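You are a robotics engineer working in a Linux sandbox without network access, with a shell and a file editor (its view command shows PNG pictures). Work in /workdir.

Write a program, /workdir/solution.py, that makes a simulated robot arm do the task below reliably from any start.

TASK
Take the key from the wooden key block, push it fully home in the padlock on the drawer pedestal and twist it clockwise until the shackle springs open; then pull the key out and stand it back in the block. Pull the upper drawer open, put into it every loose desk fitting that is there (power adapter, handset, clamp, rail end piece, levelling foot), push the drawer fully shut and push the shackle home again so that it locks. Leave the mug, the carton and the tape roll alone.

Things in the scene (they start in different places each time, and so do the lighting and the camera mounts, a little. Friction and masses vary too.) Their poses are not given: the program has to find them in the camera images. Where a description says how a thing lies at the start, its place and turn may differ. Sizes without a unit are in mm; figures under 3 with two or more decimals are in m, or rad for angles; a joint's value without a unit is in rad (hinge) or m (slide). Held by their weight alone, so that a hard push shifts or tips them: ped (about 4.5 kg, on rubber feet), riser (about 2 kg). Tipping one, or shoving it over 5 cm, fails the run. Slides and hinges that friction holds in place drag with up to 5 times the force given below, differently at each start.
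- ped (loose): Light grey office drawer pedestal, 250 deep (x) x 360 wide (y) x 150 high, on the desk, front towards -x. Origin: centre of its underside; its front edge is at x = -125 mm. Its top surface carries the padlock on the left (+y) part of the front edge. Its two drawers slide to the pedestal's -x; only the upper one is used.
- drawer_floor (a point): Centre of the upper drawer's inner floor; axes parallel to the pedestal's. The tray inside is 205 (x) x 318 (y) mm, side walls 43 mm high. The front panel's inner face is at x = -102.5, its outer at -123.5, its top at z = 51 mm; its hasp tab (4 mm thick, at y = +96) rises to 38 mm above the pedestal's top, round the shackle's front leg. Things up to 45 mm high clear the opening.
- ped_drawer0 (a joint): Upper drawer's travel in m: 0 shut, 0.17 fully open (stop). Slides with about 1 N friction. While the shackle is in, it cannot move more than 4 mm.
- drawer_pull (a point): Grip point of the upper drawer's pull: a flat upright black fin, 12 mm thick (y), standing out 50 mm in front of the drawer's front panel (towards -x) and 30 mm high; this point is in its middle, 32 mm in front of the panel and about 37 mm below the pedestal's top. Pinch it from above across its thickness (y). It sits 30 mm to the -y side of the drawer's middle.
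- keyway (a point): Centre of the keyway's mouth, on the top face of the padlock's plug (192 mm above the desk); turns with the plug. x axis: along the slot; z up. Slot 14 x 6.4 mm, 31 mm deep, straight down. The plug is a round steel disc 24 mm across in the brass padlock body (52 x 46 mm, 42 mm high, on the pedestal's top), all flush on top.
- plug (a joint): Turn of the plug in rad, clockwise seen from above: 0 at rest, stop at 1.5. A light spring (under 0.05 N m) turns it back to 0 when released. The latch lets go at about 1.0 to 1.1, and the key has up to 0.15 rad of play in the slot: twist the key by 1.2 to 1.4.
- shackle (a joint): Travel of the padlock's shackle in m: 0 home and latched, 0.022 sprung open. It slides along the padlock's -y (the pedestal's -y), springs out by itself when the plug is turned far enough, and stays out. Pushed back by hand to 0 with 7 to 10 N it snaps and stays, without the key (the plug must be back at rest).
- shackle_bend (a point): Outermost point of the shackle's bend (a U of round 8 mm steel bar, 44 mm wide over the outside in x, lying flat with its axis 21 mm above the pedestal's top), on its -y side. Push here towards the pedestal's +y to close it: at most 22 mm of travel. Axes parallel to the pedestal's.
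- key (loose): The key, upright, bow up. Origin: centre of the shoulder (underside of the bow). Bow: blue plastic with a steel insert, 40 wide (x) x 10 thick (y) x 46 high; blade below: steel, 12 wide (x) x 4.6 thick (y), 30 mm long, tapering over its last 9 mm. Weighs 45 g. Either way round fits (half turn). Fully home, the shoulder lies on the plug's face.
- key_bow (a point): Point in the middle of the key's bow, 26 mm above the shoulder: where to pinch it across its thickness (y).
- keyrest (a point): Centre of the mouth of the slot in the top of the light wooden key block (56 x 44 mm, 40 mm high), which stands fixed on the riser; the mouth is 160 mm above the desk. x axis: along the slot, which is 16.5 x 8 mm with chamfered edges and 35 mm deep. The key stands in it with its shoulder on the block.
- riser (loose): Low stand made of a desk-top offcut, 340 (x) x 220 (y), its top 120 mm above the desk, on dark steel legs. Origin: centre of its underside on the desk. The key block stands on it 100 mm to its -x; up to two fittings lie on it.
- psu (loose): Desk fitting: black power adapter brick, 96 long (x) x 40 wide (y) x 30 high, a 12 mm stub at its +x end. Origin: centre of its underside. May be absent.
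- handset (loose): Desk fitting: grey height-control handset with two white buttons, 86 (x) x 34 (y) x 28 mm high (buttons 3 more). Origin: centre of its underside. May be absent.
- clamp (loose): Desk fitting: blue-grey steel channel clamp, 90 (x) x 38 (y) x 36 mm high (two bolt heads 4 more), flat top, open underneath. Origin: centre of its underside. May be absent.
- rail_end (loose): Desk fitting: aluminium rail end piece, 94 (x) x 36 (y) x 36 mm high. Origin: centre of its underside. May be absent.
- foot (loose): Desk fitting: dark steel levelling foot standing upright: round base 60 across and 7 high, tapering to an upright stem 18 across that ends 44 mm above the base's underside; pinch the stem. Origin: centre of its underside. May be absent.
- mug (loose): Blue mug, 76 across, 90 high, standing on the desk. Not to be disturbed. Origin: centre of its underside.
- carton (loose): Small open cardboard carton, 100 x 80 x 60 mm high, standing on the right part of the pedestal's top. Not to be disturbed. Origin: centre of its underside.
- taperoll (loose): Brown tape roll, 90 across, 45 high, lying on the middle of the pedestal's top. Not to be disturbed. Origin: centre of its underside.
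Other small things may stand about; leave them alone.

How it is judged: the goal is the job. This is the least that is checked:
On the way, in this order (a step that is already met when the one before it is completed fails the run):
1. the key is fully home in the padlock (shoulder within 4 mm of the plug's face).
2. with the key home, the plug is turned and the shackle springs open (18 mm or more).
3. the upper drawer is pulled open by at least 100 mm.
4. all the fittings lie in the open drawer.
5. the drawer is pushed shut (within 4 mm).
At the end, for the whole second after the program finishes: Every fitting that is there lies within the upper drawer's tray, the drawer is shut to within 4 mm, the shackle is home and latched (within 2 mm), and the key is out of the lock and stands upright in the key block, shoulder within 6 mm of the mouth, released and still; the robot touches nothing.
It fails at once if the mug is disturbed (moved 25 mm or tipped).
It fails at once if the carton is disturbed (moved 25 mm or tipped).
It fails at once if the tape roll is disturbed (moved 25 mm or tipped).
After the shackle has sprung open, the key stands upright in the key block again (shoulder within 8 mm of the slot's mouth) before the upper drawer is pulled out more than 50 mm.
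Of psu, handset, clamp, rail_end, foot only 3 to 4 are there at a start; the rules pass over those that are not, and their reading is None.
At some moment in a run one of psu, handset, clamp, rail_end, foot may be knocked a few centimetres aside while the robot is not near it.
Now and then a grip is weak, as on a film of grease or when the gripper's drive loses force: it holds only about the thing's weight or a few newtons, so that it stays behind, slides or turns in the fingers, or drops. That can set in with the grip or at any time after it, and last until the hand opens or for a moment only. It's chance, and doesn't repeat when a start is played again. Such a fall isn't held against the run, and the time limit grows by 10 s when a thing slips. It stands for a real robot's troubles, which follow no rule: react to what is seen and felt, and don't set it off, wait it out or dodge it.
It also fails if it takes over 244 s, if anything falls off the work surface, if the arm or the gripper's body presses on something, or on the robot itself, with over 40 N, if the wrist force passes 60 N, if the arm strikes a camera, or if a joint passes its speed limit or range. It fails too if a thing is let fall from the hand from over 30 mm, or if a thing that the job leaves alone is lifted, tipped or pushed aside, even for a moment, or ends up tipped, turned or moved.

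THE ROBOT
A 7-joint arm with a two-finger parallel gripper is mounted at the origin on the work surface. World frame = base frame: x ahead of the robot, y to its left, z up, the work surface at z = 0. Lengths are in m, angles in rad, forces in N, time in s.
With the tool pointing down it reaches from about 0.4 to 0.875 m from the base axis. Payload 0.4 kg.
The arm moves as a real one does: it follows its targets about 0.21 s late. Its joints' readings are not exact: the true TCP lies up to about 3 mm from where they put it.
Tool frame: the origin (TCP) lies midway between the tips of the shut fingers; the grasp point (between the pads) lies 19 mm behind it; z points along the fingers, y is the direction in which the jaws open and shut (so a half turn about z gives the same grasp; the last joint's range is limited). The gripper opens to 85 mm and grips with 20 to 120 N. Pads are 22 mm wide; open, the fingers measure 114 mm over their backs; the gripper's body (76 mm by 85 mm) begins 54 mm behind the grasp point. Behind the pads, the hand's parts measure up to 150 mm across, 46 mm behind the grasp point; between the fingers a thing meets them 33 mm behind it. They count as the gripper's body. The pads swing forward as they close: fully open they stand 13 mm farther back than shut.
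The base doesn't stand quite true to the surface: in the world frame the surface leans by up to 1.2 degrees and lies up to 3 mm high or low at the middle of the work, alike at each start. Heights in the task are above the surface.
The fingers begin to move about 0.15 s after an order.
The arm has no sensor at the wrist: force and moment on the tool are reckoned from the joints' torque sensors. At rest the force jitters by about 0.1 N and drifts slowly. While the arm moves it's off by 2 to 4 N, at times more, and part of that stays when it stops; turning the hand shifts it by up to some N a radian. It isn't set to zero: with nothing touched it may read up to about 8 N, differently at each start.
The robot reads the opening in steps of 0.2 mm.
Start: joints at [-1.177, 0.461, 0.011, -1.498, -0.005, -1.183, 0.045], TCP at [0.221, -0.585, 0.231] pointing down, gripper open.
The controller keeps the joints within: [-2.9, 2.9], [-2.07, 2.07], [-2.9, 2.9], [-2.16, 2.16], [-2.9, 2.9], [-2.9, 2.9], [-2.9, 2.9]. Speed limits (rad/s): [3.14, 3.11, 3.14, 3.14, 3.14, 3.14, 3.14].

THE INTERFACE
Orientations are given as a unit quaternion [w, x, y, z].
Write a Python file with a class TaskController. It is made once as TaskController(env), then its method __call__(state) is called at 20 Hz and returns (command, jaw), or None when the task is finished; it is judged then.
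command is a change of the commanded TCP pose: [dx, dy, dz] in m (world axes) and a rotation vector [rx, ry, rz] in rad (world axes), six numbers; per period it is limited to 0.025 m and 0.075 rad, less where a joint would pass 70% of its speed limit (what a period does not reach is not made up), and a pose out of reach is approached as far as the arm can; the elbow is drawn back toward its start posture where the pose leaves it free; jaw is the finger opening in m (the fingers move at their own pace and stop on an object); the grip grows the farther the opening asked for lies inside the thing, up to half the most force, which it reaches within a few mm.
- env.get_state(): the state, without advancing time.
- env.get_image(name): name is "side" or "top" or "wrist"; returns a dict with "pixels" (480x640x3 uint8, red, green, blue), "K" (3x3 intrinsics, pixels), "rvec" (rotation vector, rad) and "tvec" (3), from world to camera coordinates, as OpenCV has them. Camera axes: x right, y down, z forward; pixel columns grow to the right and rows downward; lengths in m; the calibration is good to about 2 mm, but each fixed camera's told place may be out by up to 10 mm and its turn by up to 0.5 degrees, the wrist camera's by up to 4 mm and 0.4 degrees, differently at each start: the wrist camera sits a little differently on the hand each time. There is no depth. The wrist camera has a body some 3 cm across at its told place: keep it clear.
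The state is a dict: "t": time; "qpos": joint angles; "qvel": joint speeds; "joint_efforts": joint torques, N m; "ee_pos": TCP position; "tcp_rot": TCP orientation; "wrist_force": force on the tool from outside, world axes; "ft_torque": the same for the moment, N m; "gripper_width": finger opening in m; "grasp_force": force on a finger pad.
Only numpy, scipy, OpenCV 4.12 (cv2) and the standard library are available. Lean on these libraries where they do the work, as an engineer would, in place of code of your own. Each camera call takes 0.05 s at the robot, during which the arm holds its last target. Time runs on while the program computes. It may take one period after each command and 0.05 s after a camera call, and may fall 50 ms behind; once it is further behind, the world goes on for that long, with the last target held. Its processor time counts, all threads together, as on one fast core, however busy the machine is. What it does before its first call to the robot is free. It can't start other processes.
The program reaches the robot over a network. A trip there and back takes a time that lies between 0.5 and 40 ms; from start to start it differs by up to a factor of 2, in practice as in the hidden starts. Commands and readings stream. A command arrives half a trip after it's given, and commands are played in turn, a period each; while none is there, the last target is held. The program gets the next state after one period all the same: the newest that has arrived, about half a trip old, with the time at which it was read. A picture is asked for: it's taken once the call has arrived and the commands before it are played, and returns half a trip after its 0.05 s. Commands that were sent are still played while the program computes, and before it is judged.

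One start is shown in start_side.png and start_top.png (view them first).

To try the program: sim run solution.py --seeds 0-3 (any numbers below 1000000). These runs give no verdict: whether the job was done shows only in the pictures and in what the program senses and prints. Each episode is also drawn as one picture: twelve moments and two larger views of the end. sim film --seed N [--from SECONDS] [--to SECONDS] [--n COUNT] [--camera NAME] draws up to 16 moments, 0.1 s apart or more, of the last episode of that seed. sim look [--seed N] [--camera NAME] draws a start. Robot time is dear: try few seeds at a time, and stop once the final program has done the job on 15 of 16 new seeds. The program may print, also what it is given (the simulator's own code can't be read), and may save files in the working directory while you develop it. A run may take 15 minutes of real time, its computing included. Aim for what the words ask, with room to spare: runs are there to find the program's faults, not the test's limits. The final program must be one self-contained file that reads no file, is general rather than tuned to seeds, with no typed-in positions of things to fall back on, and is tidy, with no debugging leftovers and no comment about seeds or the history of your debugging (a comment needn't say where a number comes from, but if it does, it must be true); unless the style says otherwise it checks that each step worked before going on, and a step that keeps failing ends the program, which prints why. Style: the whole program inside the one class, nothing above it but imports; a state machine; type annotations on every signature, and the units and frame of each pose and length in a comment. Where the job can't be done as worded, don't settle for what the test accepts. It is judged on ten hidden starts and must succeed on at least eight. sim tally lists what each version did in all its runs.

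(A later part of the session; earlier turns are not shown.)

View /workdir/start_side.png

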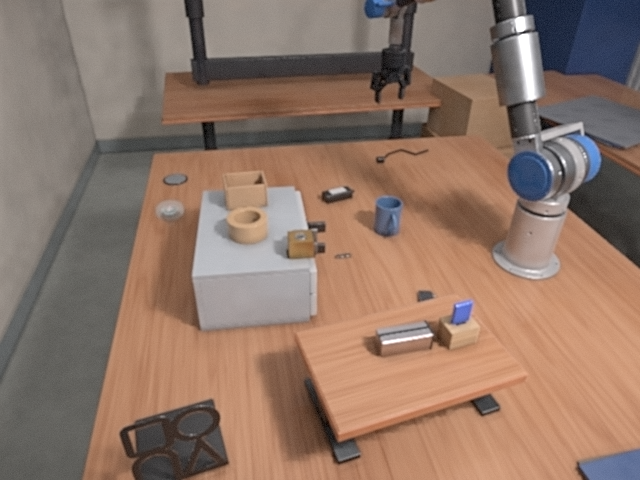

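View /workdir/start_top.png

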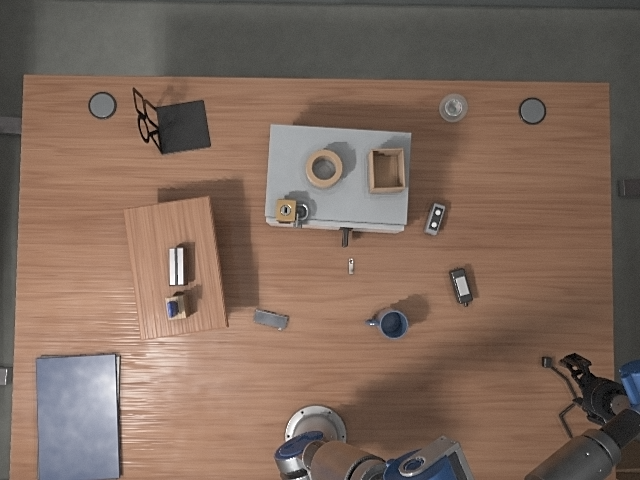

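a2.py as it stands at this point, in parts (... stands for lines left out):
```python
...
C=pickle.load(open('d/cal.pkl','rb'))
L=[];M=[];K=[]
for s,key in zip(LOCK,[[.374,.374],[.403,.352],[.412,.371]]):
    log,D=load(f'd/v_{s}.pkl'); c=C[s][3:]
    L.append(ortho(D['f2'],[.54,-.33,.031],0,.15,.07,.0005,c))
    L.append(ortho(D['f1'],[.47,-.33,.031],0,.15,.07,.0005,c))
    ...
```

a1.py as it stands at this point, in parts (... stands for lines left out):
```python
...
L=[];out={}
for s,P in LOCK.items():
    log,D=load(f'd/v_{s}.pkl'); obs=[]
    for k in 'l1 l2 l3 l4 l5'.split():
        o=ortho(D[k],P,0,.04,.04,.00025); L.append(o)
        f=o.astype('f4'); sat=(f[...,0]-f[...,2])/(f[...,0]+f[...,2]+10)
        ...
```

```bash
cd /workdir; cat > solution.py <<'E'
from __future__ import annotations

from collections import Counter
from collections.abc import Callable, Generator, Sequence
from itertools import product
from typing import Any, NamedTuple

import cv2
import numpy as np
from numpy.typing import ArrayLike
from scipy.ndimage import gaussian_filter1d
from scipy.optimize import least_squares
from scipy.spatial.transform import Rotation


class TaskController:
    """Unlocks the pedestal, stows the desk fittings in its upper drawer and locks it again.

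    A state machine: each state is a generator that yields one command per period, checks its own
    outcome and returns the name of the next state.

    Units are m, rad, N and s unless a comment says otherwise. Frames:
      world  the robot's base frame, used only at the interface
      desk   the world frame levelled, so that the work surface is z = 0
      ped    the pedestal's axes, with the origin on the desk straight below the keyway
      tool   origin at the TCP, z along the fingers, y across the jaws
    A "pose" is [x, y, z, yaw] of an upright thing or of the downward hand (m and rad, desk frame).
    """

    Command = tuple[np.ndarray, float]  # TCP step (m and rad, world frame), jaw opening (m)
    Motion = Generator[Command, None, None]
    Check = Generator[Command, None, bool]
    State = Generator[Command, None, str]

    class Abort(Exception):
        """The job cannot go on; the message says why."""

    class View(NamedTuple):
        pixels: np.ndarray  # red, green, blue as floats; NaN where the gripper is in the way
        matrix: np.ndarray  # intrinsics (px)
        axes: np.ndarray  # the camera's axes as columns (desk frame)
        place: np.ndarray  # the camera's centre (m, desk frame)

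    class Fitting(NamedTuple):
        length: float  # m, along its own x
        width: float  # m, along its own y
        face: float  # m above its underside: the face whose outline shows from above
        pinch: float  # m, thickness between the pads
        tips: float  # m above its underside: the TCP when gripping

    PERIOD = 0.05  # s
    SPEED = 0.36  # m/s, peak in free moves
    TURN_SPEED = 1.1  # rad/s, peak in free moves
    REACH = (0.40, 0.86)  # m from the base axis, hand pointing down
    OPEN = 0.085  # m, jaw opening
    TRAVEL_Z = 0.26  # m, desk frame: the TCP clears everything, also with the key in hand

    # The base's fixed lean on the desk, measured with the wrist camera: desk frame to world frame.
    DESK_TURN = Rotation.from_rotvec([-0.0012, -0.0163, 0.0])  # rad
    DESK_ORIGIN = np.array([0.0, 0.0, -0.0067])  # m

    # The pedestal (m, ped frame), with the drawer shut and the shackle home.
    KEYWAY_Z = 0.192
    PED_BODY = ((-0.012, 0.238), (-0.305, 0.055), (0.0, 0.150))
    PANEL = ((-0.027, -0.012), (-0.299, 0.049), (0.085, 0.143))
    PULL = np.array([-0.059, -0.155, 0.101])  # the TCP when gripping the pull
    TRAY_FRONT = np.array([-0.006, -0.125, 0.092])  # middle of the tray floor's front edge
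    SHACKLE_BEND = np.array([0.0, -0.057, 0.171])
    SHACKLE_TRAVEL = 0.022
    DRAWER_TRAVEL = 0.160

    BLOCK_Z = 0.160  # m, desk frame: top of the key block
    RISER_Z = 0.120  # m, desk frame: top of the riser
    BLADE = 0.030  # m, from the key's shoulder to its tip
    KEY_GRIP = 0.009  # m, from the key's shoulder up to the TCP

    FITTINGS = {
        "psu": Fitting(0.096, 0.040, 0.030, 0.040, 0.008),
        "handset": Fitting(0.086, 0.034, 0.028, 0.034, 0.008),
        "clamp": Fitting(0.090, 0.038, 0.036, 0.038, 0.009),
        "rail_end": Fitting(0.094, 0.036, 0.036, 0.036, 0.009),
        "foot": Fitting(0.060, 0.060, 0.006, 0.018, 0.021),
    }

    # ------------------------------------------------------------------ state machine

    def __init__(self, env: Any) -> None:
        self.env = env
        self.tries: Counter[str] = Counter()
        self.machine = self.run()

        self.pos = np.zeros(3)  # m, desk frame: the TCP as read
        self.rot = Rotation.identity()  # tool frame to desk frame, as read
        self.force = np.zeros(3)  # N, desk frame, not zeroed
        self.width = self.OPEN  # m, jaw opening as read
        self.goal = np.zeros(3)  # m, desk frame: where the TCP is meant to be
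        self.goal_rot = Rotation.identity()  # tool frame to desk frame, as meant
        self.jaw = self.OPEN  # m, jaw opening asked for

        self.mount = np.zeros(6)  # wrist camera's shift (m) and turn (rad), its own frame
        self.top_shift = np.zeros(3)  # m, desk frame: correction to the top camera's place
        self.first_top: TaskController.View | None = None
        self.ped = np.zeros(4)  # pose of the ped frame
        self.block = np.zeros(4)  # pose of the mouth of the key block's slot
        self.key = np.zeros(4)  # pose of the key's shoulder where it last stood
        self.drawer = 0.0  # m, the drawer's travel
        self.loose: dict[str, np.ndarray] = {}  # pose of the underside of each fitting left to stow
        self.slots: dict[str, float] = {}  # m, ped frame: y of each fitting's place in the tray
        self.held = ""

    def __call__(self, state: dict[str, Any]) -> Command | None:
        to_desk = self.DESK_TURN.inv()
        self.pos = to_desk.apply(state["ee_pos"] - self.DESK_ORIGIN)
        self.rot = to_desk * Rotation.from_quat(state["tcp_rot"], scalar_first=True)
        self.force = to_desk.apply(state["wrist_force"])
        self.width = float(state["gripper_width"])
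        return next(self.machine, None)

    def run(self) -> Motion:
        self.goal, self.goal_rot = self.pos, self.rot
        state = "survey"
        try:
            while state != "done":
                state = yield from getattr(self, state)()
            print("Done: fittings stowed, drawer shut and locked, key in its block.")
        except self.Abort as why:
            print(f"Stopped in state '{state}': {why}.")

    def retry(self, trouble: str, limit: int = 3) -> None:
        """Notes a failed step and ends the program if it keeps failing."""
        self.tries[trouble] += 1
        if self.tries[trouble] > limit:
            raise self.Abort(f"{trouble} ({self.tries[trouble]} times)")
        print(f"Trying again: {trouble}.")

    # ------------------------------------------------------------------ states

    def survey(self) -> State:
        """Finds the pedestal and the key roughly, from the top camera."""
        self.first_top = self.look("top")
        ped, key = self.find_pedestal(self.first_top), self.find_bow(self.first_top, self.BLOCK_Z + 0.035)
        if ped is None or key is None:
            self.retry("the top camera does not show the pedestal and the key")
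            yield from self.wait(0.3)
            return "survey"
        self.ped, self.block = ped, np.array([key[0], key[1], self.BLOCK_Z, 0.0])
        return "measure_lock"

    def measure_lock(self) -> State:
        """Sees the keyway from four sides, which fixes both it and the wrist camera's mount."""
        self.mount = np.zeros(6)
        rough = self.on_ped([0, 0, self.KEYWAY_Z])
        yield from self.move(self.on_ped([-0.05, -0.03, 0.33]), self.down(self.ped[3]), arc=0.03)
        views = []
        # TCP (m, ped frame), and the hand's yaw and pitch (rad)
        for tcp, yaw, pitch in (([-0.05, -0.03, 0.33], 0.0, 0.0), ([0, 0, 0.228], -1.1, 0.0),
                                ([0, 0, 0.228], 0.0, 0.0), ([0, 0, 0.228], 1.1, 0.0),
                                ([0, 0, 0.232], 0.0, -0.3)):
            yield from self.move(self.on_ped(tcp), self.down(self.ped[3] + yaw, pitch))
            yield from self.settle()
            views.append(self.look("wrist"))
        fit = self.fit_keyway(views, rough)
        if fit is None:
            self.retry("the views of the keyway do not agree", 2)
            return "measure_lock"
        keyway, self.mount = fit
        ped = np.r_[keyway - [0, 0, self.KEYWAY_Z], self.ped[3]]
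        edges, _ = self.fit_outline([self.remount(v, self.mount) for v in views], self.pedestal_shape(),
                                    ped, [0.002, 0.002, 1e-4, 0.05], self.coolness, (8, 4))
        self.top_shift[:2] += (ped - self.ped)[:2]
        self.ped = np.r_[ped[:3], edges[3]]
        return "measure_block"

    def measure_block(self) -> State:
        yield from self.rise()
        yield from self.hover(self.block, 0.25, 0.0)
        view = self.look("wrist")
        bow = self.find_bow(view, self.BLOCK_Z + 0.042)
        if bow is not None:
            start = np.array([bow[0], bow[1], self.BLOCK_Z + self.ped[2], bow[3]])
            top = self.corners((-0.028, 0.028), (-0.022, 0.022), (0.0,))
            block, share = self.fit_outline([view], top, start, [0.01, 0.01, 2e-4, 0.3], self.paleness, (12, 6, 3))
            if share > 0.5 and np.linalg.norm((block - start)[:2]) < 0.007:
                self.block = self.key = block
                return "take_key"
        self.retry("the key block is not clear in the wrist camera")
        return "measure_block"

    def take_key(self) -> State:
        """Grips the key where it stands and draws it out."""
        if not (yield from self.grip_key()):
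            self.retry("the fingers missed the key")
            return "take_key"
        yield from self.push(self.goal + [0, 0, 0.04], 0.05, 20.0)
        yield from self.rise()
        yield from self.settle()
        self.look("wrist")
        return "insert_key"

    def insert_key(self) -> State:
        home = self.on_ped([0, 0, self.KEYWAY_Z + self.KEY_GRIP])
        yield from self.move(np.r_[home[:2], self.TRAVEL_Z], self.down(self.ped[3]))
        if not (yield from self.feed_key(home)):
            self.retry("the key does not go home in the padlock", 2)
            return "insert_key"
        return "twist_key"

    def twist_key(self) -> State:
        self.look("wrist")
        yield from self.move(self.goal, self.down(self.ped[3] - 1.33), pace=0.7)
        yield from self.settle()
        sprung = self.shackle_travel(self.look("wrist")) > 0.016
        yield from self.move(self.goal, self.down(self.ped[3]), pace=0.8)
        yield from self.settle()
        if not sprung:
            self.retry("the shackle did not spring open", 1)
            return "twist_key"
        return "return_key"

    def return_key(self) -> State:
        self.look("wrist")
        yield from self.push(self.goal + [0, 0, 0.04], 0.04, 25.0)
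        yield from self.rise()
        home = self.block[:3] + [0, 0, self.KEY_GRIP]
        yield from self.move(np.r_[home[:2], self.TRAVEL_Z], self.down(self.block[3]))
        if not (yield from self.feed_key(home)):
            self.retry("the key does not go into its block", 1)
            return "return_key"
        yield from self.release(0.04)
        yield from self.rise()
        return "open_drawer"

    def open_drawer(self) -> State:
        self.drawer = yield from self.measure_drawer()
        travel = self.DRAWER_TRAVEL
        while np.linalg.norm(self.on_ped(self.PULL - [travel, 0, 0])[:2]) < self.REACH[0] - 0.01:
            travel -= 0.002
        if (yield from self.grip_pull()):
            yield from self.push(self.on_ped(self.PULL - [travel, 0, 0]), 0.08, 22.0)
            yield from self.settle()
            self.drawer = self.PULL[0] - self.in_frame(self.ped, self.pos)[0]
        yield from self.release(0.04)
        self.drawer = yield from self.measure_drawer()
        if self.drawer < travel - 0.008:
            self.retry("the drawer did not come open")
            return "open_drawer"
        return "list_fittings"

    def list_fittings(self) -> State:
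        top = self.first_top._replace(place=self.first_top.place + self.top_shift)
        self.loose = self.find_fittings(top)
        print(self.loose)
        names = [name for _, name in sorted((pose[1], name) for name, pose in self.loose.items())]
        self.slots = dict(zip(names, self.TRAY_FRONT[1] + np.linspace(-0.105, 0.105, len(names))))
        yield from self.wait(self.PERIOD)
        return "pick_fitting"

    def pick_fitting(self) -> State:
        if not self.loose:
            return "check_tray"
        name = next(iter(self.loose))
        fitting, pose = self.FITTINGS[name], self.loose[name]
        self.jaw = self.OPEN
        yield from self.rise(0.23)
        yield from self.hover(pose, 0.23, 0.0)
        score, pose = self.match_fitting(self.look("wrist"), name, pose[:3], (0.14, 0.14), 0.00125)
        print(name, score, pose)
        if score < 0.4:
            raise self.Abort("not found")
        yaw = self.half_turn(pose[3])
        self.jaw = fitting.pinch + 0.018
        grip = pose[:3] + [0, 0, fitting.tips]
        yield from self.move(np.r_[grip[:2], 0.22], self.down(yaw))
        yield from self.move(grip + [0, 0, 0.045])
        yield from self.settle()
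        yield from self.push(grip, 0.05, 12.0)
        yield from self.settle()
        if not (yield from self.close(fitting.pinch)):
            self.retry(f"the fingers missed the {name}")
            yield from self.release(fitting.pinch + 0.018)
            yield from self.rise(0.23)
            return "pick_fitting"
        self.held = name
        self.look("wrist")
        return "place_fitting"

    def place_fitting(self) -> State:
        name, fitting = self.held, self.FITTINGS[self.held]
        spot = self.on_ped([self.TRAY_FRONT[0] - self.drawer / 2 - 0.008, self.slots[name], self.TRAY_FRONT[2] + fitting.tips])
        carry = (0.22 if self.goal[2] > 0.1 else 0.17) + fitting.tips
        yield from self.rise(carry)
        yield from self.move(np.r_[spot[:2], carry], self.down(self.ped[3]))
        yield from self.settle()
        self.look("wrist")
        if not self.holds(fitting.pinch):
            self.retry(f"the {name} slipped")
            return "pick_fitting"
        yield from self.move(spot + [0, 0, 0.012])
        yield from self.settle()
        yield from self.push(spot - [0, 0, 0.01], 0.012, 5.0)
        print("floor", self.pos[2] - spot[2])
        yield from self.release(fitting.pinch + 0.014)
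        del self.loose[name]
        yield from self.rise(0.23)
        return "pick_fitting"

    def check_tray(self) -> State:
        self.jaw = self.OPEN
        yield from self.hover(self.on_ped(self.TRAY_FRONT - [self.drawer / 2, 0, 0]), 0.23, self.ped[3])
        self.look("wrist")
        self.look("top")
        return "shut_drawer"

    def shut_drawer(self) -> State:
        self.drawer = yield from self.measure_drawer()
        if (yield from self.grip_pull()):
            if not (yield from self.push(self.on_ped(self.PULL - [0.008, 0, 0]), 0.07, 18.0)):
                yield from self.push(self.on_ped(self.PULL + [0.006, 0, 0]), 0.01, 8.0)
            self.drawer = self.PULL[0] - self.in_frame(self.ped, self.pos)[0]
            print("shut at", self.drawer)
        yield from self.release(0.04)
        self.drawer = yield from self.measure_drawer()
        if self.drawer > 0.004:
            self.retry("the drawer did not shut", 1)
            return "shut_drawer"
        return "lock_shackle"

    def lock_shackle(self) -> State:
        self.jaw = 0.0
        home = self.SHACKLE_BEND - [0, 0.007, 0.011]
        start = self.on_ped(home - [0, self.SHACKLE_TRAVEL + 0.012, 0])
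        yield from self.move(np.r_[start[:2], 0.22], self.down(self.ped[3]))
        yield from self.move(start + [0, 0, 0.02])
        yield from self.settle()
        yield from self.push(start, 0.03, 10.0)
        yield from self.settle()
        yield from self.push(self.on_ped(home + [0, 0.008, 0]), 0.014, 18.0)
        print("shackle at", self.in_frame(self.ped, self.pos) - home)
        yield from self.move(start)
        yield from self.rise(0.235)
        self.jaw = self.OPEN
        yield from self.hover(self.on_ped(self.SHACKLE_BEND), 0.235, self.ped[3])
        if self.shackle_travel(self.look("wrist")) > 0.004:
            self.retry("the shackle did not latch", 1)
            return "lock_shackle"
        return "done"

    # ------------------------------------------------------------------ handling

    def grip_key(self) -> Check:
        self.jaw = self.OPEN
        yield from self.hover(self.key, self.key[2] + 0.065, self.key[3])
        key = self.find_standing_key(self.look("wrist"), self.key)
        print("key", key, "block", self.block)
        if key is None:
            return False
        self.jaw = 0.035
        grip = key[:3] + [0, 0, self.KEY_GRIP]
        yield from self.move(np.r_[grip[:2], self.goal[2]])
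        yield from self.move(grip, pace=0.4)
        yield from self.align()
        held = yield from self.close(0.010)
        self.look("wrist")
        return held

    def feed_key(self, home: np.ndarray) -> Check:
        yield from self.move(home + [0, 0, self.BLADE + 0.004])
        yield from self.align()
        self.look("wrist")
        self.look("side")
        yield from self.push(home - [0, 0, 0.005], 0.012, 12.0)
        yield from self.wait(0.2)
        print("feed", self.pos - home)
        return self.pos[2] < home[2] + 0.003

    def grip_pull(self) -> Check:
        self.jaw = 0.04
        pull = self.on_ped(self.PULL - [self.drawer, 0, 0])
        yield from self.move(np.r_[pull[:2], self.goal[2]], self.down(self.ped[3]))
        yield from self.move(pull + [0, 0, 0.045])
        yield from self.settle()
        if (yield from self.push(pull, 0.06, 12.0)):
            return False
        yield from self.settle()
        return (yield from self.close(0.012))

    def measure_drawer(self) -> Generator[Command, None, float]:
        """Looks down on the front panel and returns the drawer's travel (m)."""
        yield from self.rise(0.21)
        self.jaw = self.OPEN
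        above = self.on_ped(self.PULL - [self.drawer, 0, 0])
        yield from self.move(np.r_[above[:2], max(0.21, self.goal[2] - 0.02)], self.down(self.ped[3]))
        yield from self.settle()
        return self.drawer_travel(self.look("wrist"))

    # ------------------------------------------------------------------ motion

    def step(self, goal: np.ndarray, rot: Rotation, trim: ArrayLike = 0.0) -> Command:
        """The command that takes the TCP on to goal (m, desk frame), plus a trim (m, desk frame)."""
        change = [goal - self.goal + trim, (rot * self.goal_rot.inv()).as_rotvec()]
        self.goal, self.goal_rot = goal, rot
        return self.DESK_TURN.apply(change).ravel(), self.jaw

    def wait(self, seconds: float) -> Motion:
        for _ in range(round(seconds / self.PERIOD)):
            yield np.zeros(6), self.jaw

    def move(self, goal: np.ndarray, rot: Rotation | None = None, pace: float = 1.0, arc: float = 0.0) -> Motion:
        """Eases the TCP to goal (m, desk frame) on a line that bulges upwards by arc (m)."""
        start, start_rot = self.goal, self.goal_rot
        turn = np.zeros(3) if rot is None else (rot * start_rot.inv()).as_rotvec()
        cruise = max(np.linalg.norm(goal - start) / self.SPEED, np.linalg.norm(turn) / self.TURN_SPEED) / pace
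        count = int(np.ceil(max(1.5 * cruise, 1.2 * np.sqrt(cruise)) / self.PERIOD))
        for part in np.linspace(0, 1, count + 1)[1:]:
            eased = part * part * (3 - 2 * part)
            yield self.step(start + (goal - start) * eased + [0, 0, arc * np.sin(np.pi * eased)],
                            Rotation.from_rotvec(turn * eased) * start_rot)

    def rise(self, height: float = TRAVEL_Z) -> Motion:
        """Lifts the TCP straight up to at least height (m, desk frame)."""
        if self.goal[2] < height:
            yield from self.move(np.r_[self.goal[:2], height])

    def settle(self) -> Motion:
        """Waits until the arm has caught up and the fingers are still."""
        yield from self.wait(0.3)
        for _ in range(20):
            pos, rot, width = self.pos, self.rot, self.width
            yield from self.wait(self.PERIOD)
            if (np.linalg.norm(self.pos - pos) < 3e-4 and (self.rot * rot.inv()).magnitude() < 1e-3
                    and abs(self.width - width) < 5e-4):
                return

    def align(self) -> Motion:
        """Trims away what is left between the TCP and its goal; the hand must be free."""
        yield from self.settle()
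        close = 0
        for _ in range(40):
            error = self.goal - self.pos
            close = close + 1 if np.linalg.norm(error) < 2.5e-4 else 0
            if close == 3:
                return
            yield self.step(self.goal, self.goal_rot, np.clip(0.1 * error, -0.001, 0.001))

    def hover(self, spot: np.ndarray, height: float, yaw: float) -> Motion:
        """Puts the wrist camera straight above spot, with the TCP at height (m, desk frame)."""
        rot = self.down(yaw)
        tcp = spot[:2] - rot.apply([0.079, 0.008, 0.0])[:2]  # the camera's place (m, tool frame)
        tcp *= max(1.0, self.REACH[0] / np.linalg.norm(tcp))
        yield from self.move(np.r_[tcp, height], rot)
        yield from self.settle()

    def push(self, goal: np.ndarray, speed: float, limit: float) -> Check:
        """Moves to goal (m, desk frame) at speed (m/s); stops and is True if limit (N) resists."""
        start, tare, lag = self.goal, self.force, self.goal - self.pos
        length = max(np.linalg.norm(goal - start), 1e-9)
        along = (goal - start) / length
        count = int(np.ceil(length / speed / self.PERIOD))
        for index in range(1, count + 6):
            yield self.step(start + (goal - start) * min(1.0, index / count), self.goal_rot)
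            load = self.force - tare
            if -load @ along > limit or np.linalg.norm(load) > limit + 15.0:
                ahead = np.clip((self.goal - self.pos) @ along, 0.0, 0.02)
                yield self.step(self.goal - along * ahead, self.goal_rot)
                return True
        return False

    def close(self, thickness: float) -> Check:
        """Grips; True if a thing of about that thickness (m) is between the pads."""
        self.jaw = 0.0
        yield from self.settle()
        yield from self.wait(0.15)
        return self.holds(thickness)

    def holds(self, thickness: float) -> bool:
        """Whether the jaws stand at about that thickness (m)."""
        return abs(self.width - thickness) < 0.004

    def release(self, opening: float) -> Motion:
        """Opens the jaws to opening (m)."""
        self.jaw = opening
        yield from self.settle()

    # ------------------------------------------------------------------ geometry

    @staticmethod
    def down(yaw: float, pitch: float = 0.0, roll: float = 0.0) -> Rotation:
        """The hand pointing down, turned by yaw and leaning by pitch and roll (rad, desk frame)."""
        return Rotation.from_euler("ZYX", [yaw, pitch, np.pi + roll])

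    @staticmethod
    def half_turn(yaw: float, near: float = 0.0) -> float:
        """Yaw, give or take half turns, as close as possible to near (rad)."""
        return (yaw - near + np.pi / 2) % np.pi - np.pi / 2 + near

    @staticmethod
    def yaw_matrix(yaw: float) -> np.ndarray:
        return cv2.Rodrigues(np.array([0.0, 0.0, yaw]))[0]

    def from_frame(self, pose: np.ndarray, points: ArrayLike) -> np.ndarray:
        """Points (m) from the frame of a pose to the desk frame."""
        return np.asarray(points) @ self.yaw_matrix(pose[3]).T + pose[:3]

    def in_frame(self, pose: np.ndarray, points: ArrayLike) -> np.ndarray:
        """Points (m) from the desk frame to the frame of a pose."""
        return (np.asarray(points) - pose[:3]) @ self.yaw_matrix(pose[3])

    def on_ped(self, points: ArrayLike) -> np.ndarray:
        """Points (m) from the ped frame to the desk frame."""
        return self.from_frame(self.ped, points)

    @staticmethod
    def corners(*spans: Sequence[float]) -> np.ndarray:
        """Every combination of the x, y and z given (m, any frame)."""
        return np.array(list(product(*spans)))

    def pedestal_shape(self) -> np.ndarray:
        """Points (m, ped frame) whose hull is the shut pedestal."""
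        return np.vstack([self.corners(*self.PED_BODY), self.corners(*self.PANEL[:2], (0.01, self.PANEL[2][1]))])

    def bow_shape(self) -> np.ndarray:
        """Points (m, key frame) whose hull is the key's bow with its rounded edges."""
        ball = self.corners(*[(-1.0, -0.4, 0.0, 0.4, 1.0)] * 3)
        ball = ball[np.abs(ball).max(axis=1) == 1]
        ball *= 0.004 / np.linalg.norm(ball, axis=1, keepdims=True)
        return (self.corners((-0.016, 0.016), (-0.001, 0.001), (0.004, 0.042))[:, None] + ball).reshape(-1, 3)

    # ------------------------------------------------------------------ cameras

    def look(self, camera: str) -> View:
        image = self.env.get_image(camera)
        to_world = Rotation.from_rotvec(np.ravel(image["rvec"])).inv()
        place = self.DESK_TURN.inv().apply(-to_world.apply(np.ravel(image["tvec"])) - self.DESK_ORIGIN)
        view = self.View(image["pixels"].astype(np.float32), np.asarray(image["K"], float),
                         (self.DESK_TURN.inv() * to_world).as_matrix(), place)
        if camera != "wrist":
            return view._replace(place=place + self.top_shift)
        view.pixels[305:, :205] = view.pixels[305:, 390:] = view.pixels[430:] = np.nan
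        return self.remount(view, self.mount)

    @staticmethod
    def remount(view: View, mount: np.ndarray) -> View:
        """The view with its camera shifted (m) and turned (rad) in its own frame."""
        return view._replace(axes=view.axes @ cv2.Rodrigues(mount[3:])[0], place=view.place + view.axes @ mount[:3])

    @staticmethod
    def project(view: View, points: np.ndarray) -> np.ndarray:
        """Points (m, desk frame) to pixels."""
        rays = (points - view.place) @ (view.axes @ view.matrix.T)
        return rays[..., :2] / np.maximum(rays[..., 2:], 0.01)

    @staticmethod
    def sample(image: np.ndarray, spots: np.ndarray) -> np.ndarray:
        """The image at a two-dimensional array of spots (px); NaN outside it."""
        return cv2.remap(image, spots.astype(np.float32), None, cv2.INTER_LINEAR, borderValue=(np.nan,) * 3)

    def plan(self, view: View, pose: np.ndarray, half: Sequence[float], cell: float) -> tuple[np.ndarray, np.ndarray]:
        """Redraws the level plane through a pose to scale: columns along its x, rows along its y.

        half is half the plan's size and cell that of a pixel (m). Also returns each pixel's place
        (m, desk frame).
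        """
        x, y = np.meshgrid(*[np.arange(-round(h / cell), round(h / cell) + 1) * cell for h in half])
        places = self.from_frame(pose, np.dstack([x, y, np.zeros_like(x)]))
        return self.sample(view.pixels, self.project(view, places)), places

    @staticmethod
    def coolness(rgb: np.ndarray) -> np.ndarray:
        """About -0.25 on wood and brass, 0 on grey things and positive on blue ones."""
        return (rgb[..., 2] - rgb[..., 0]) / (rgb[..., 2] + rgb[..., 0] + 10)

    @staticmethod
    def blueness(rgb: np.ndarray) -> np.ndarray:
        """Above 0.13 only on the key's bow."""
        return (rgb[..., 2] - np.maximum(rgb[..., 0], rgb[..., 1])) / (rgb[..., 2] + rgb[..., 1] + 60)

    @staticmethod
    def paleness(rgb: np.ndarray) -> np.ndarray:
        """Higher on the pale yellow key block than on the reddish wood round it."""
        return 3 * (2 * rgb[..., 1] - rgb[..., 0] - rgb[..., 2]) / (rgb.sum(axis=-1) + 10) + rgb[..., 1] / 250

    def foreign(self, rgb: np.ndarray) -> np.ndarray:
        """0 on wood and where nothing is seen, rising to 1 on everything else."""
        return np.nan_to_num(np.clip((self.coolness(rgb) + 0.16) / 0.08, 0, 1))

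    # ------------------------------------------------------------------ recognition

    def fit_outline(self, views: list[View], shape: np.ndarray, start: np.ndarray, spread: ArrayLike,
                    channel: Callable[[np.ndarray], np.ndarray], ranges: Sequence[int]) -> tuple[np.ndarray, float]:
        """Fits the pose of a convex shape (m, own frame) to where a colour channel falls off outwards.

        spread (m and rad) ties the pose to start; ranges (px) is how far each pass searches.
        Returns the pose and the share of the visible outline that lies on an edge.
        """
        def misfit(pose: np.ndarray) -> np.ndarray:
            gaps = [((self.project(view, self.from_frame(pose, points)) - found) * normals).sum(axis=1)
                    for view, (points, normals, found, _) in zip(views, edges)]
            return np.concatenate(gaps + [np.tile((pose - start) / spread / 10, 100)])

        images, best = [channel(view.pixels) for view in views], start
        for search in ranges:
            edges = [self.find_edges(image, shape, self.project(view, self.from_frame(best, shape)), search)
                     for view, image in zip(views, images)]
            best = least_squares(misfit, best, loss="cauchy", f_scale=search / 4, x_scale=spread).x
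        return best, np.sum(np.abs(misfit(best)[:-400]) < 1.5) / max(1, sum(edge[3] for edge in edges))

    def find_edges(self, image: np.ndarray, shape: np.ndarray, drawn: np.ndarray,
                   search: int) -> tuple[np.ndarray, np.ndarray, np.ndarray, int]:
        """Searches across the outline of a shape (m, own frame) that appears at drawn (px).

        Returns the shape's points that have an edge, the outline's normals there, the edges (px)
        and how many points were in sight.
        """
        hull = cv2.convexHull(drawn.astype(np.float32), returnPoints=False).ravel()
        hull = np.r_[hull, hull[0]]
        sides = np.diff(drawn[hull], axis=0)
        lengths = np.linalg.norm(sides, axis=1)
        ends = np.r_[0, np.cumsum(lengths)]
        marks = np.arange(0, ends[-1], max(2.0, ends[-1] / 600))
        side = np.searchsorted(ends, marks, side="right") - 1
        part = ((marks - ends[side]) / lengths[side])[:, None]
        points = shape[hull[side]] * (1 - part) + shape[hull[side + 1]] * part
        spots = drawn[hull[side]] + sides[side] * part
        normals = sides[side, ::-1] * [1, -1] / lengths[side, None]
        offsets = np.arange(-search, search + 0.1, 0.25)
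        profiles = self.sample(image, spots[:, None] + normals[:, None] * offsets[:, None])
        seen = np.isfinite(profiles).all(axis=1)
        fall = -4 * gaussian_filter1d(np.nan_to_num(profiles), 4, axis=1, order=1, mode="nearest")
        good = seen & (fall.max(axis=1) > 0.015)
        found = spots + normals * offsets[fall.argmax(axis=1), None]
        return points[good], normals[good], found[good], int(seen.sum())

    def blobs(self, mask: np.ndarray, places: np.ndarray) -> list[np.ndarray]:
        """The places (m, desk frame) of each connected patch of a mask, largest first."""
        _, labels, stats, _ = cv2.connectedComponentsWithStats(mask.astype(np.uint8))
        order = 1 + np.argsort(-stats[1:, cv2.CC_STAT_AREA])
        return [places[labels == label] for label in order[:20]]

    def bounding_box(self, places: np.ndarray) -> tuple[np.ndarray, float, float]:
        """Pose (x along the long side), length and width (m) of a box round places (m, desk frame)."""
        (x, y), (first, second), degrees = cv2.minAreaRect(places[:, :2].astype(np.float32))
        yaw = self.half_turn(np.radians(degrees) + (np.pi / 2 if second > first else 0.0))
        return np.array([x, y, places[0, 2], yaw]), max(first, second), min(first, second)

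    def desk_plan(self, view: View, height: float, cell: float) -> tuple[np.ndarray, np.ndarray]:
        """A plan of all that the arm reaches ahead of it, at height (m, desk frame)."""
        return self.plan(view, np.array([0.55, 0.0, height, 0.0]), (0.42, 0.70), cell)

    def find_pedestal(self, view: View) -> np.ndarray | None:
        """Pose of the ped frame, from the large grey box in the top view."""
        rgb, places = self.desk_plan(view, self.PED_BODY[2][1], 0.003)
        grey = ((self.foreign(rgb) > 0.9) & (rgb[..., 1] > 60)).astype(np.uint8)
        outlines, _ = cv2.findContours(grey, cv2.RETR_EXTERNAL, cv2.CHAIN_APPROX_SIMPLE)
        cv2.drawContours(grey, outlines, -1, 1, cv2.FILLED)
        grey = cv2.morphologyEx(grey, cv2.MORPH_OPEN, cv2.getStructuringElement(cv2.MORPH_ELLIPSE, (19, 19)))
        for blob in self.blobs(grey, places)[:3]:
            box, _, _ = self.bounding_box(blob)
            box[3] = self.half_turn(box[3] + np.pi / 2)
            start = np.r_[self.from_frame(box, [-0.100, 0.125, -box[2]]), box[3]]
            pose, share = self.fit_outline([view], self.pedestal_shape(), start, [0.05, 0.05, 1e-4, 0.3],
                                           self.coolness, (10, 5, 3))
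            if share > 0.45:
                return pose
        return None

    def find_bow(self, view: View, height: float) -> np.ndarray | None:
        """Pose of the deep blue patch of the key's bow, taken to be at height (m, desk frame)."""
        rgb, places = self.desk_plan(view, height, 0.0015)
        blue = np.nan_to_num(self.blueness(rgb))
        best, deepest = None, 0.0
        for blob in self.blobs(blue > 0.11, np.dstack([places, blue])):
            pose, length, width = self.bounding_box(blob)
            depth = (blob[:, 3] - 0.11).sum()
            if 0.025 < length < 0.07 and width > 0.005 and depth > deepest:
                best, deepest = pose, depth
        return best

    def find_standing_key(self, view: View, slot: np.ndarray) -> np.ndarray | None:
        """Pose of the key's shoulder if, seen from straight above, it stands in the slot at that pose."""
        pose, share = self.fit_outline([view], self.bow_shape(), slot, [0.01, 0.01, 2e-4, 0.3], self.blueness, (12, 6, 3))
        print("key share", share)
        return pose if share > 0.6 else None

    def fit_keyway(self, views: list[View], rough: np.ndarray) -> tuple[np.ndarray, np.ndarray] | None:
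        """The keyway (m, desk frame) near rough and the wrist camera's mount that explain all views."""
        def misfit(guess: np.ndarray) -> np.ndarray:
            gaps = [self.project(self.remount(view, guess[3:]), guess[:3]) - spot for view, spot in zip(views, spots)]
            return np.r_[np.ravel(gaps) / 0.3, (guess[2] - self.KEYWAY_Z) / 0.002, guess[3:6] / 0.0025, guess[6:] / 0.004]

        spots = [self.project(view, self.find_plug(view, rough)) for view in views]
        fit = least_squares(misfit, np.r_[rough, np.zeros(6)], x_scale=0.001)
        print("keyway", fit.x, fit.fun)
        return (fit.x[:3], fit.x[3:]) if np.abs(fit.fun).max() < 6 else None

    def find_plug(self, view: View, rough: np.ndarray) -> np.ndarray:
        """Centre (m, desk frame) of the steel disc with its dark slot in the brass, near rough."""
        cell = 0.0002  # m
        rgb, places = self.plan(view, np.r_[rough, self.ped[3]], (0.05, 0.05), cell)
        rgb = np.nan_to_num(rgb, nan=128.0)
        x, y = np.meshgrid(*[np.arange(-85, 86, dtype=np.float32) * cell] * 2)
        disc = (np.hypot(x, y) < 0.0124).astype(np.float32)
        face = ((np.abs(x) > 0.007) | (np.abs(y) > 0.0032)).astype(np.float32)[55:-55, 38:-38]
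        score = (cv2.matchTemplate(self.coolness(rgb), disc, cv2.TM_CCOEFF_NORMED)
                 + cv2.matchTemplate(rgb[55:-55, 38:-38, 1], face, cv2.TM_CCOEFF_NORMED))
        column, row = cv2.minMaxLoc(score)[3]
        return places[row + 85, column + 85]

    def shackle_travel(self, view: View) -> float:
        """The travel (m) at which the two rims of the shackle's bend lie best on edges."""
        travels = np.arange(-0.003, self.SHACKLE_TRAVEL + 0.004, 0.0005)
        angles = np.linspace(-1.3, 1.3, 40)
        outwards = np.c_[np.sin(angles), -np.cos(angles), np.zeros_like(angles)]
        centres = self.SHACKLE_BEND + np.outer(0.022 - travels, [0, 1, 0])
        score = np.zeros_like(travels)
        for radius in (0.0142, 0.0218):  # m
            inner, outer = (self.sample(view.pixels, self.project(view, self.on_ped(centres[:, None] + outwards * r)))
                            for r in (radius - 0.0008, radius + 0.0008))
            score += np.nan_to_num(np.sqrt(np.abs(inner - outer) / (inner + outer + 10))).mean(axis=(1, 2))
        print("shackle", travels[score.argmax()], score.max(), score[:14].max(), score[-16:].max())
        return float(travels[score.argmax()])

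    def drawer_travel(self, view: View) -> float:
        """The travel (m), from where the wood ends and the drawer's front panel begins."""
        edge = self.on_ped([self.PANEL[0][0] - 0.085, self.TRAY_FRONT[1], self.PANEL[2][1]])
        rgb, places = self.plan(view, np.r_[edge, self.ped[3]], (0.105, 0.09), 0.0005)
        profile = np.ma.median(np.ma.masked_invalid(self.coolness(rgb[::4])), axis=0).filled(np.nan)
        rise = np.nan_to_num(gaussian_filter1d(profile, 2, order=1))
        travel = self.PANEL[0][0] - self.in_frame(self.ped, places[0, rise.argmax()])[0]
        print("drawer", travel, rise.max())
        return float(travel)

    @staticmethod
    def markings(name: str, x: np.ndarray, y: np.ndarray) -> np.ndarray:
        """Relative brightness of a fitting's top at distances x and y (m, own frame) from its middle."""
        if name == "psu":
            return 1.0 * ((x < 0.025) & (y < 0.0135))
        if name == "handset":
            return 0.5 * ((x > 0.033) | (y > 0.012)) + (np.hypot(x - 0.018, y) < 0.007)
        if name == "clamp":
            return 1.0 * (np.hypot(x - 0.028, y) < 0.006)
        return 1.0 * (y > 0.0035)

    def score_fitting(self, rgb: np.ndarray, name: str, cell: float, yaws: np.ndarray) -> np.ndarray:
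        """How well (up to 1) a fitting's outline and markings fit at each yaw (rad) and pixel of a plan."""
        def mean(image: np.ndarray, weights: np.ndarray) -> np.ndarray:
            return cv2.filter2D(image, -1, (weights / np.abs(weights).sum()).astype(np.float32))

        fitting = self.FITTINGS[name]
        solid, grey = self.foreign(rgb), np.nan_to_num(rgb[..., 1]) / 255
        reach = int(0.058 / cell)
        across = np.dstack(np.meshgrid(*[np.arange(-reach, reach + 1) * cell] * 2))
        if name == "foot":
            radius = np.linalg.norm(across, axis=2) - fitting.width / 2
            ring = mean(solid, (radius < 0) & (radius > -0.008)) - mean(solid, (radius > 0) & (radius < 0.008))
            return (ring * mean(solid, radius < 0) ** 2)[None]
        scores = []
        for yaw in yaws:
            x, y = np.abs(across @ self.yaw_matrix(yaw)[:2, :2]).transpose(2, 0, 1)
            top = (x < fitting.length / 2 - 0.003) & (y < fitting.width / 2 - 0.002)
            flanks = (x < fitting.length / 2) & (np.abs(y - fitting.width / 2 - 0.010) < 0.006)
            marks = self.markings(name, x, y)
            marks = (marks - marks[top].mean()) / marks[top].std() * top
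            contrast = np.sqrt(np.maximum(mean(grey * grey, top) - mean(grey, top) ** 2, 0) + 2e-4)
            likeness = mean(grey, marks) * np.abs(marks[top]).mean() / contrast
            scores.append(likeness * mean(solid, top) ** 2 * (1 - 0.3 * mean(solid, flanks)))
        return np.array(scores)

    def match_fitting(self, view: View, name: str, near: np.ndarray, half: Sequence[float], cell: float,
                      allowed: Callable[[np.ndarray], np.ndarray] | None = None) -> tuple[float, np.ndarray]:
        """Score and pose of the best match for a fitting whose underside is within half (m) of near."""
        face = self.FITTINGS[name].face
        rgb, places = self.plan(view, np.r_[near + [0, 0, face], 0.0], half, cell)
        yaws = np.radians(np.arange(-90, 90, 7.5))
        scores = self.score_fitting(rgb, name, cell, yaws) * (1 if allowed is None else allowed(places - [0, 0, face]))
        turn, row, column = np.unravel_index(scores.argmax(), scores.shape)
        return float(scores.max()), np.r_[places[row, column, :2], near[2], 0.0 if name == "foot" else yaws[turn]]

    def ground(self, places: np.ndarray) -> np.ndarray:
        """Height (m, desk frame) of the desk, riser, pedestal or tray below places (m, desk frame)."""
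        x, y, _ = np.moveaxis(self.in_frame(self.block, places), -1, 0)
        riser = (np.abs(x - 0.1) < 0.17) & (np.abs(y) < 0.11)
        x, y, _ = np.moveaxis(self.in_frame(self.ped, places), -1, 0)
        (front, back), (right, left), (_, top) = self.PED_BODY
        abreast = (y > right) & (y < left) & (x < back)
        return np.select([riser, abreast & (x > front)], [self.RISER_Z, top], 0.0)

    def find_fittings(self, view: View) -> dict[str, np.ndarray]:
        """Poses of the fittings that the top view shows upright on the desk or the riser."""
        def allowed(places: np.ndarray) -> np.ndarray:
            radius = np.linalg.norm(places[..., :2], axis=-1)
            return (np.abs(self.ground(places) - places[..., 2]) < 0.01) & (radius > self.REACH[0] - 0.03) & (radius < self.REACH[1])

        found = {}
        riser = self.from_frame(self.block, [0.1, 0.0, self.RISER_Z - self.BLOCK_Z])
        for name in self.FITTINGS:
            scores, poses = zip(self.match_fitting(view, name, np.array([0.52, 0.0, self.ped[2]]), (0.34, 0.65), 0.003, allowed),
                                self.match_fitting(view, name, riser, (0.22, 0.19), 0.002, allowed))
            print(name, np.round(scores, 2), end=" ")
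            if max(scores) > 0.5:
                found[name] = poses[np.argmax(scores)]
        return found
E
cat > t1.py <<'E'
from an import *
import time,sys
from solution import TaskController as T
st,ims=pickle.load(open('d/s_34347.pkl','rb'))
class Env:
    def get_image(s,n): return s.i
e=Env(); L=[]
for s,k in enumerate(list(range(1,9))+list(range(11,35))):
    e.i=dict(ims['top'],pixels=cv2.imread(f'pics/look_{k}.png')[...,::-1].copy())
    c=T(e); t=time.process_time(); list(c.survey()); t1=time.process_time()
    print(s,c.ped[[0,1,3]].round(3),c.block[:2].round(3),end=' '); f=c.find_fittings(c.first_top); print(len(f),round(t1-t,2),round(time.process_time()-t1,2),[round(c.in_frame(c.ped,p[:3])[1]+.305,3) for p in f.values() if p[1]<0])
for s in LOCK:
    log,D=load(f'd/v_{s}.pkl'); c=T(e); e.i=D['top']; list(c.survey()); V=[]
    for k in 'l1 l2 l3 l4 l5'.split(): e.i=D[k]; V.append(c.look('wrist'))
    t=time.process_time()
    kw,c.mount=c.fit_keyway(V,c.on_ped([0,0,.192])); print(c.ped); c.ped[:3]=kw-[0,0,.192]
    V=[c.remount(v,c.mount) for v in V]
    p,sh=c.fit_outline(V,c.pedestal_shape(),c.ped,[0.002, 0.002, 1e-4, 0.05], c.coolness, (8, 4)); print(p,sh,time.process_time()-t); c.ped[3]=p[3]
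    for v in V: c.shackle_travel(v)
    for k in('pull','f3','l1'): e.i=D[k]; c.drawer_travel(c.look('wrist'))
    for k in ('k1','k2'):
        e.i=D[k]; v=c.look('wrist'); b=c.find_bow(v,.2); b[2]=.16+c.ped[2]
        B=c.fit_outline([v],c.corners((-0.028, 0.028), (-0.022, 0.022), (0.0,)),b,[0.01, 0.01, 2e-4, 0.3], c.paleness, (12, 6, 3)); print(b,B,c.find_standing_key(v,B[0]))
E
OMP_NUM_THREADS=1 python3 t1.py
```

```text
0 [ 0.608  0.102 -0.104] [0.377 0.371] psu [0.94 0.17] handset [0.74 0.13] clamp [0.32 0.17] rail_end [0.19 0.77] foot [0.38 0.19] 3 0.11 3.5 [np.float64(-0.133), np.float64(-0.137)]
1 [ 0.616  0.066 -0.051] [0.416 0.325] psu [0.43 0.27] handset [0.77 0.18] clamp [0.55 0.22] rail_end [0.48 0.85] foot [0.42 0.58] 4 0.08 3.56 [np.float64(-0.093), np.float64(-0.067)]
2 [ 0.609  0.123 -0.114] [0.425 0.361] psu [0.47 0.04] handset [0.79 0.11] clamp [0.65 0.1 ] rail_end [0.22 0.08] foot [0.39 0.46] 2 0.06 3.52 [np.float64(-0.172), np.float64(-0.144)]
3 [ 0.61   0.027 -0.015] [0.42  0.391] psu [0.88 0.22] handset [0.36 0.23] clamp [0.67 0.18] rail_end [0.25 0.71] foot [0.41 0.46] 3 0.08 3.38 [np.float64(-0.086), np.float64(-0.09)]
4 [0.57  0.061 0.027] [0.458 0.307] psu [0.88 0.04] handset [0.38 0.09] clamp [0.69 0.1 ] rail_end [0.26 0.05] foot [0.43 0.29] 2 0.06 3.39 [np.float64(-0.125), np.float64(-0.154)]
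5 [ 0.65   0.107 -0.045] [0.428 0.347] psu [0.88 0.09] handset [0.3  0.12] clamp [0.73 0.17] rail_end [0.26 0.06] foot [0.41 0.46] 2 0.06 3.31 [np.float64(-0.158), np.float64(-0.126)]
6 [ 0.613  0.221 -0.09 ] [0.372 0.413] psu [0.5  0.23] handset [0.78 0.19] clamp [0.76 0.19] rail_end [0.19 0.82] foot [0.37 0.26] 3 0.06 3.38 [np.float64(-0.198), np.float64(-0.257)]
7 [ 0.61   0.058 -0.104] [0.487 0.336] psu [0.44 0.22] handset [0.77 0.19] clamp [0.66 0.21] rail_end [0.21 0.85] foot [0.39 0.25] 3 0.07 3.36 [np.float64(-0.143), np.float64(-0.159)]
8 [ 0.627  0.147 -0.094] [0.381 0.37 ] psu [0.76 0.21] handset [0.23 0.24] clamp [0.2  0.21] rail_end [0.29 0.81] foot [0.38 0.59] 3 0.06 3.49 [np.float64(-0.24)]
Trying again: the top camera does not show the pedestal and the key.
9 [0. 0. 0.] [0. 0.] psu [ 0.44 -0.  ] handset [ 0.67 -0.  ] clamp [0.65 0.  ] rail_end [0.81 0.  ] foot [0.46 0.  ] 3 0.06 3.56 [np.float64(-0.076), np.float64(-0.079)]
Trying again: the top camera does not show the pedestal and the key.
10 [0. 0. 0.] [0. 0.] psu [0.57 0.  ] handset [0.75 0.  ] clamp [ 0.32 -0.  ] rail_end [ 0.86 -0.  ] foot [ 0.58 -0.  ] 4 0.06 3.55 [np.float64(0.248), np.float64(0.011)]
11 [ 0.61   0.088 -0.092] [0.36  0.391] psu [0.39 0.21] handset [0.76 0.19] clamp [0.3  0.17] rail_end [0.23 0.76] foot [0.35 0.27] 2 0.09 3.6 [np.float64(-0.234)]
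12 [ 0.61   0.138 -0.084] [0.377 0.358] psu [0.46 0.24] handset [0.7  0.19] clamp [0.74 0.19] rail_end [0.23 0.87] foot [0.5  0.65] 4 0.06 3.62 [np.float64(-0.201), np.float64(-0.137)]
Trying again: the top camera does not show the pedestal and the key.
13 [0. 0. 0.] [0. 0.] psu [0.82 0.  ] handset [ 0.8 -0. ] clamp [ 0.4 -0. ] rail_end [0.87 0.  ] foot [ 0.77 -0.  ] 4 0.08 3.61 [np.float64(0.002), np.float64(-0.004)]
14 [ 0.641  0.165 -0.111] [0.386 0.383] psu [0.84 0.11] handset [0.33 0.13] clamp [0.68 0.16] rail_end [0.24 0.06] foot [0.49 0.53] 3 0.06 3.5 [np.float64(-0.165), np.float64(-0.225)]
Trying again: the top camera does not show the pedestal and the key.
15 [0. 0. 0.] [0. 0.] psu [0.87 0.  ] handset [ 0.33 -0.  ] clamp [ 0.71 -0.  ] rail_end [0.92 0.  ] foot [ 0.65 -0.  ] 4 0.06 3.6 [np.float64(-0.064), np.float64(-0.031)]
16 [ 0.579  0.059 -0.014] [0.391 0.356] psu [0.38 0.09] handset [0.87 0.12] clamp [0.64 0.15] rail_end [0.26 0.06] foot [0.5  0.29] 3 0.07 3.53 [np.float64(-0.162), np.float64(-0.172), np.float64(-0.182)]
17 [ 0.64   0.053 -0.056] [0.432 0.306] psu [0.32 0.2 ] handset [0.83 0.17] clamp [0.6 0.2] rail_end [0.22 0.89] foot [0.43 0.56] 4 0.06 3.48 [np.float64(-0.148), np.float64(-0.166)]
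18 [0.635 0.036 0.023] [0.44  0.358] psu [0.41 0.26] handset [0.84 0.22] clamp [0.39 0.17] rail_end [0.28 0.79] foot [0.4  0.42] 2 0.06 3.41 [np.float64(-0.084)]
Trying again: the top camera does not show the pedestal and the key.
19 [0. 0. 0.] [0. 0.] psu [0.53 0.  ] handset [ 0.34 -0.  ] clamp [ 0.74 -0.  ] rail_end [0.79 0.  ] foot [0.48 0.  ] 3 0.07 3.3 [np.float64(0.239), np.float64(-0.094)]
20 [ 0.621  0.087 -0.014] [0.404 0.341] psu [0.38 0.21] handset [0.37 0.23] clamp [0.77 0.19] rail_end [0.21 0.92] foot [0.38 0.61] 3 0.07 3.38 [np.float64(-0.133)]
Trying again: the top camera does not show the pedestal and the key.
21 [0. 0. 0.] [0. 0.] psu [0.45 0.  ] handset [0.32 0.  ] clamp [0.73 0.  ] rail_end [ 0.92 -0.  ] foot [ 0.57 -0.  ] 3 0.07 3.39 [np.float64(-0.031)]
22 [0.607 0.032 0.032] [0.435 0.361] psu [0.42 0.22] handset [0.74 0.22] clamp [0.79 0.22] rail_end [0.21 0.78] foot [0.43 0.64] 4 0.06 3.38 [np.float64(-0.103), np.float64(-0.088)]
23 [ 0.64   0.121 -0.113] [0.415 0.382] psu [0.33 0.24] handset [0.33 0.21] clamp [0.64 0.19] rail_end [0.24 0.88] foot [0.45 0.46] 2 0.07 3.38 [np.float64(-0.2)]
24 [0.628 0.043 0.001] [0.417 0.334] psu [0.34 0.17] handset [0.76 0.16] clamp [0.77 0.17] rail_end [0.23 0.78] foot [0.39 0.41] 3 0.06 3.36 [np.float64(-0.146), np.float64(-0.098)]
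Trying again: the top camera does not show the pedestal and the key.
25 [0. 0. 0.] [0. 0.] psu [ 0.43 -0.  ] handset [0.78 0.  ] clamp [ 0.6 -0. ] rail_end [ 0.84 -0.  ] foot [0.68 0.  ] 4 0.06 3.4 [np.float64(-0.1), np.float64(-0.106)]
Trying again: the top camera does not show the pedestal and the key.
26 [0. 0. 0.] [0. 0.] psu [ 0.74 -0.  ] handset [ 0.84 -0.  ] clamp [ 0.31 -0.  ] rail_end [0.9 0. ] foot [0.74 0.  ] 4 0.06 3.35 [np.float64(-0.031), np.float64(-0.034)]
27 [ 0.656  0.041 -0.068] [0.511 0.316] psu [0.82 0.06] handset [0.74 0.06] clamp [0.69 0.07] rail_end [0.19 0.04] foot [0.39 0.13] 3 0.06 3.13 [np.float64(-0.096), np.float64(-0.105), np.float64(-0.114)]
28 [ 0.611  0.112 -0.11 ] [0.399 0.324] psu [0.5  0.28] handset [0.77 0.23] clamp [0.77 0.2 ] rail_end [0.18 0.84] foot [0.37 0.28] 4 0.06 3.11 [np.float64(0.161), np.float64(-0.12), np.float64(-0.151)]
29 [ 0.606  0.058 -0.031] [0.408 0.311] psu [0.37 0.21] handset [0.84 0.21] clamp [0.72 0.18] rail_end [0.22 0.78] foot [0.41 0.49] 3 0.05 3.15 [np.float64(-0.129), np.float64(-0.161)]
Trying again: the top camera does not show the pedestal and the key.
30 [0. 0. 0.] [0. 0.] psu [0.49 0.  ] handset [ 0.81 -0.  ] clamp [ 0.77 -0.  ] rail_end [0.9 0. ] foot [0.55 0.  ] 4 0.05 3.17 [np.float64(-0.115), np.float64(-0.001)]
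31 [ 0.607  0.076 -0.043] [0.42  0.405] psu [0.44 0.3 ] handset [0.82 0.26] clamp [0.7  0.22] rail_end [0.26 0.89] foot [0.44 0.54] 4 0.06 3.21 [np.float64(-0.132), np.float64(-0.131)]
keyway [ 0.6175  0.0993  0.1922 -0.002  -0.0031 -0.0006 -0.0033 -0.0002  0.0054] [ 0.4542  0.5261 -0.4514 -0.5668  0.9805 -0.3853 -0.7312 -0.0892 -0.2598  0.6643  0.1151 -0.8076 -1.2552 -0.2513 -0.8205 -0.0388  1.3613]
[ 0.6084  0.1023  0.     -0.1038]
[ 0.6186  0.0998  0.0004 -0.0931] 0.6965174129353234 0.10449660000000449
shackle 0.001 0.6656862199306488 0.6656862199306488 0.2099095582962036
shackle 0.0005 0.6297529935836792 0.6297529935836792 0.1665695607662201
shackle 0.0015000000000000005 0.6424793303012848 0.6424793303012848 0.20342476665973663
shackle 0.0005 0.652304619550705 0.652304619550705 0.24039127677679062
shackle 0.001 0.6652638912200928 0.6652638912200928 0.2852257266640663
drawer 0.0005000000000000802 0.037110712
drawer 0.00099999999999998 0.03285267
drawer -0.0009999999999999593 0.02703951
key share 0.8589743589743589
[0.37   0.3705 0.1602 0.    ] (array([ 0.3701,  0.3712,  0.1602, -0.0011]), np.float64(0.9516129032258065)) [0.3717 0.3707 0.1602 0.0019]
key share 0.8909090909090909
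[0.3692 0.3705 0.1602 0.    ] (array([0.3697, 0.3708, 0.1602, 0.001 ]), np.float64(0.94375)) [ 0.3714  0.3703  0.1601 -0.0008]
keyway [ 0.6396  0.071   0.1919  0.0018 -0.0027 -0.001  -0.0042 -0.0011  0.0036] [ 0.0425  0.6509  0.3251 -0.4555  0.8328 -0.4675 -0.8428 -0.2923 -0.4097  0.7669 -0.0439  0.7079 -1.084  -0.4101 -1.0547 -0.2871  0.8947]
[ 0.6138  0.086  -0.     -0.0618]
[ 0.6405  0.0714  0.0001 -0.0579] 0.5780487804878048 0.10312646699999561
shackle 0.002 0.6250367313623428 0.6250367313623428 0.243990920484066
shackle 0.002 0.6701990067958832 0.6701990067958832 0.2350945845246315
shackle 0.0024999999999999996 0.5901734679937363 0.5901734679937363 0.24094849824905396
shackle 0.004 0.6010355055332184 0.5879543572664261 0.27999556064605713
shackle 0.0015000000000000005 0.6493699997663498 0.6493699997663498 0.30107392370700836
drawer 0.0009999999999999905 0.027321301
drawer 0.0020000000000000157 0.021466669
drawer -0.001000000000000046 0.021645723
key share 0.8571428571428571
[0.4142 0.3414 0.1599 0.0768] (array([0.415 , 0.3415, 0.16  , 0.1117]), np.float64(0.9448818897637795)) [0.416  0.3419 0.16   0.093 ]
key share 0.8899082568807339
[0.4135 0.3414 0.1599 0.1171] (array([0.415 , 0.3414, 0.1602, 0.1093]), np.float64(0.9397590361445783)) [0.4159 0.3415 0.1602 0.0797]
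keyway [ 0.6219  0.125   0.1918 -0.0012 -0.0041 -0.0017 -0.0061 -0.0044  0.002 ] [-0.3056  0.8846  0.1162 -0.5975  0.6032 -0.7576 -0.6216  0.1491  0.0055  0.6067 -0.1175 -0.4662 -1.6457 -0.6864 -1.5335 -1.0883  0.4895]
[ 0.6165  0.1281  0.     -0.0844]
[ 0.6234  0.1252  0.     -0.0821] 0.633578431372549 0.1044807330000026
shackle 0.0035000000000000005 0.581426814198494 0.581426814198494 0.25437426567077637
shackle 0.0035000000000000005 0.48065149784088135 0.48065149784088135 0.12430499121546745
shackle 0.0035000000000000005 0.5491718947887421 0.5491718947887421 0.2480880171060562
shackle 0.003 0.505021333694458 0.505021333694458 0.2633023336529732
shackle 0.0015000000000000005 0.683885931968689 0.683885931968689 0.2998545169830322
drawer -0.0005000000000000664 0.032348752
drawer 4.163336342344337e-17 0.028267037
drawer -0.0015000000000000673 0.025966298
key share 0.7948717948717948
[ 0.4096  0.3668  0.1598 -0.1651] (array([ 0.4088,  0.3671,  0.1597, -0.1728]), np.float64(0.959349593495935)) [ 0.4108  0.3666  0.1597 -0.1426]
key share 0.7272727272727273
[ 0.4089  0.3666  0.1598 -0.1651] (array([ 0.4086,  0.367 ,  0.1597, -0.1733]), np.float64(0.9433962264150944)) [ 0.4107  0.3665  0.1597 -0.135 ]
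```

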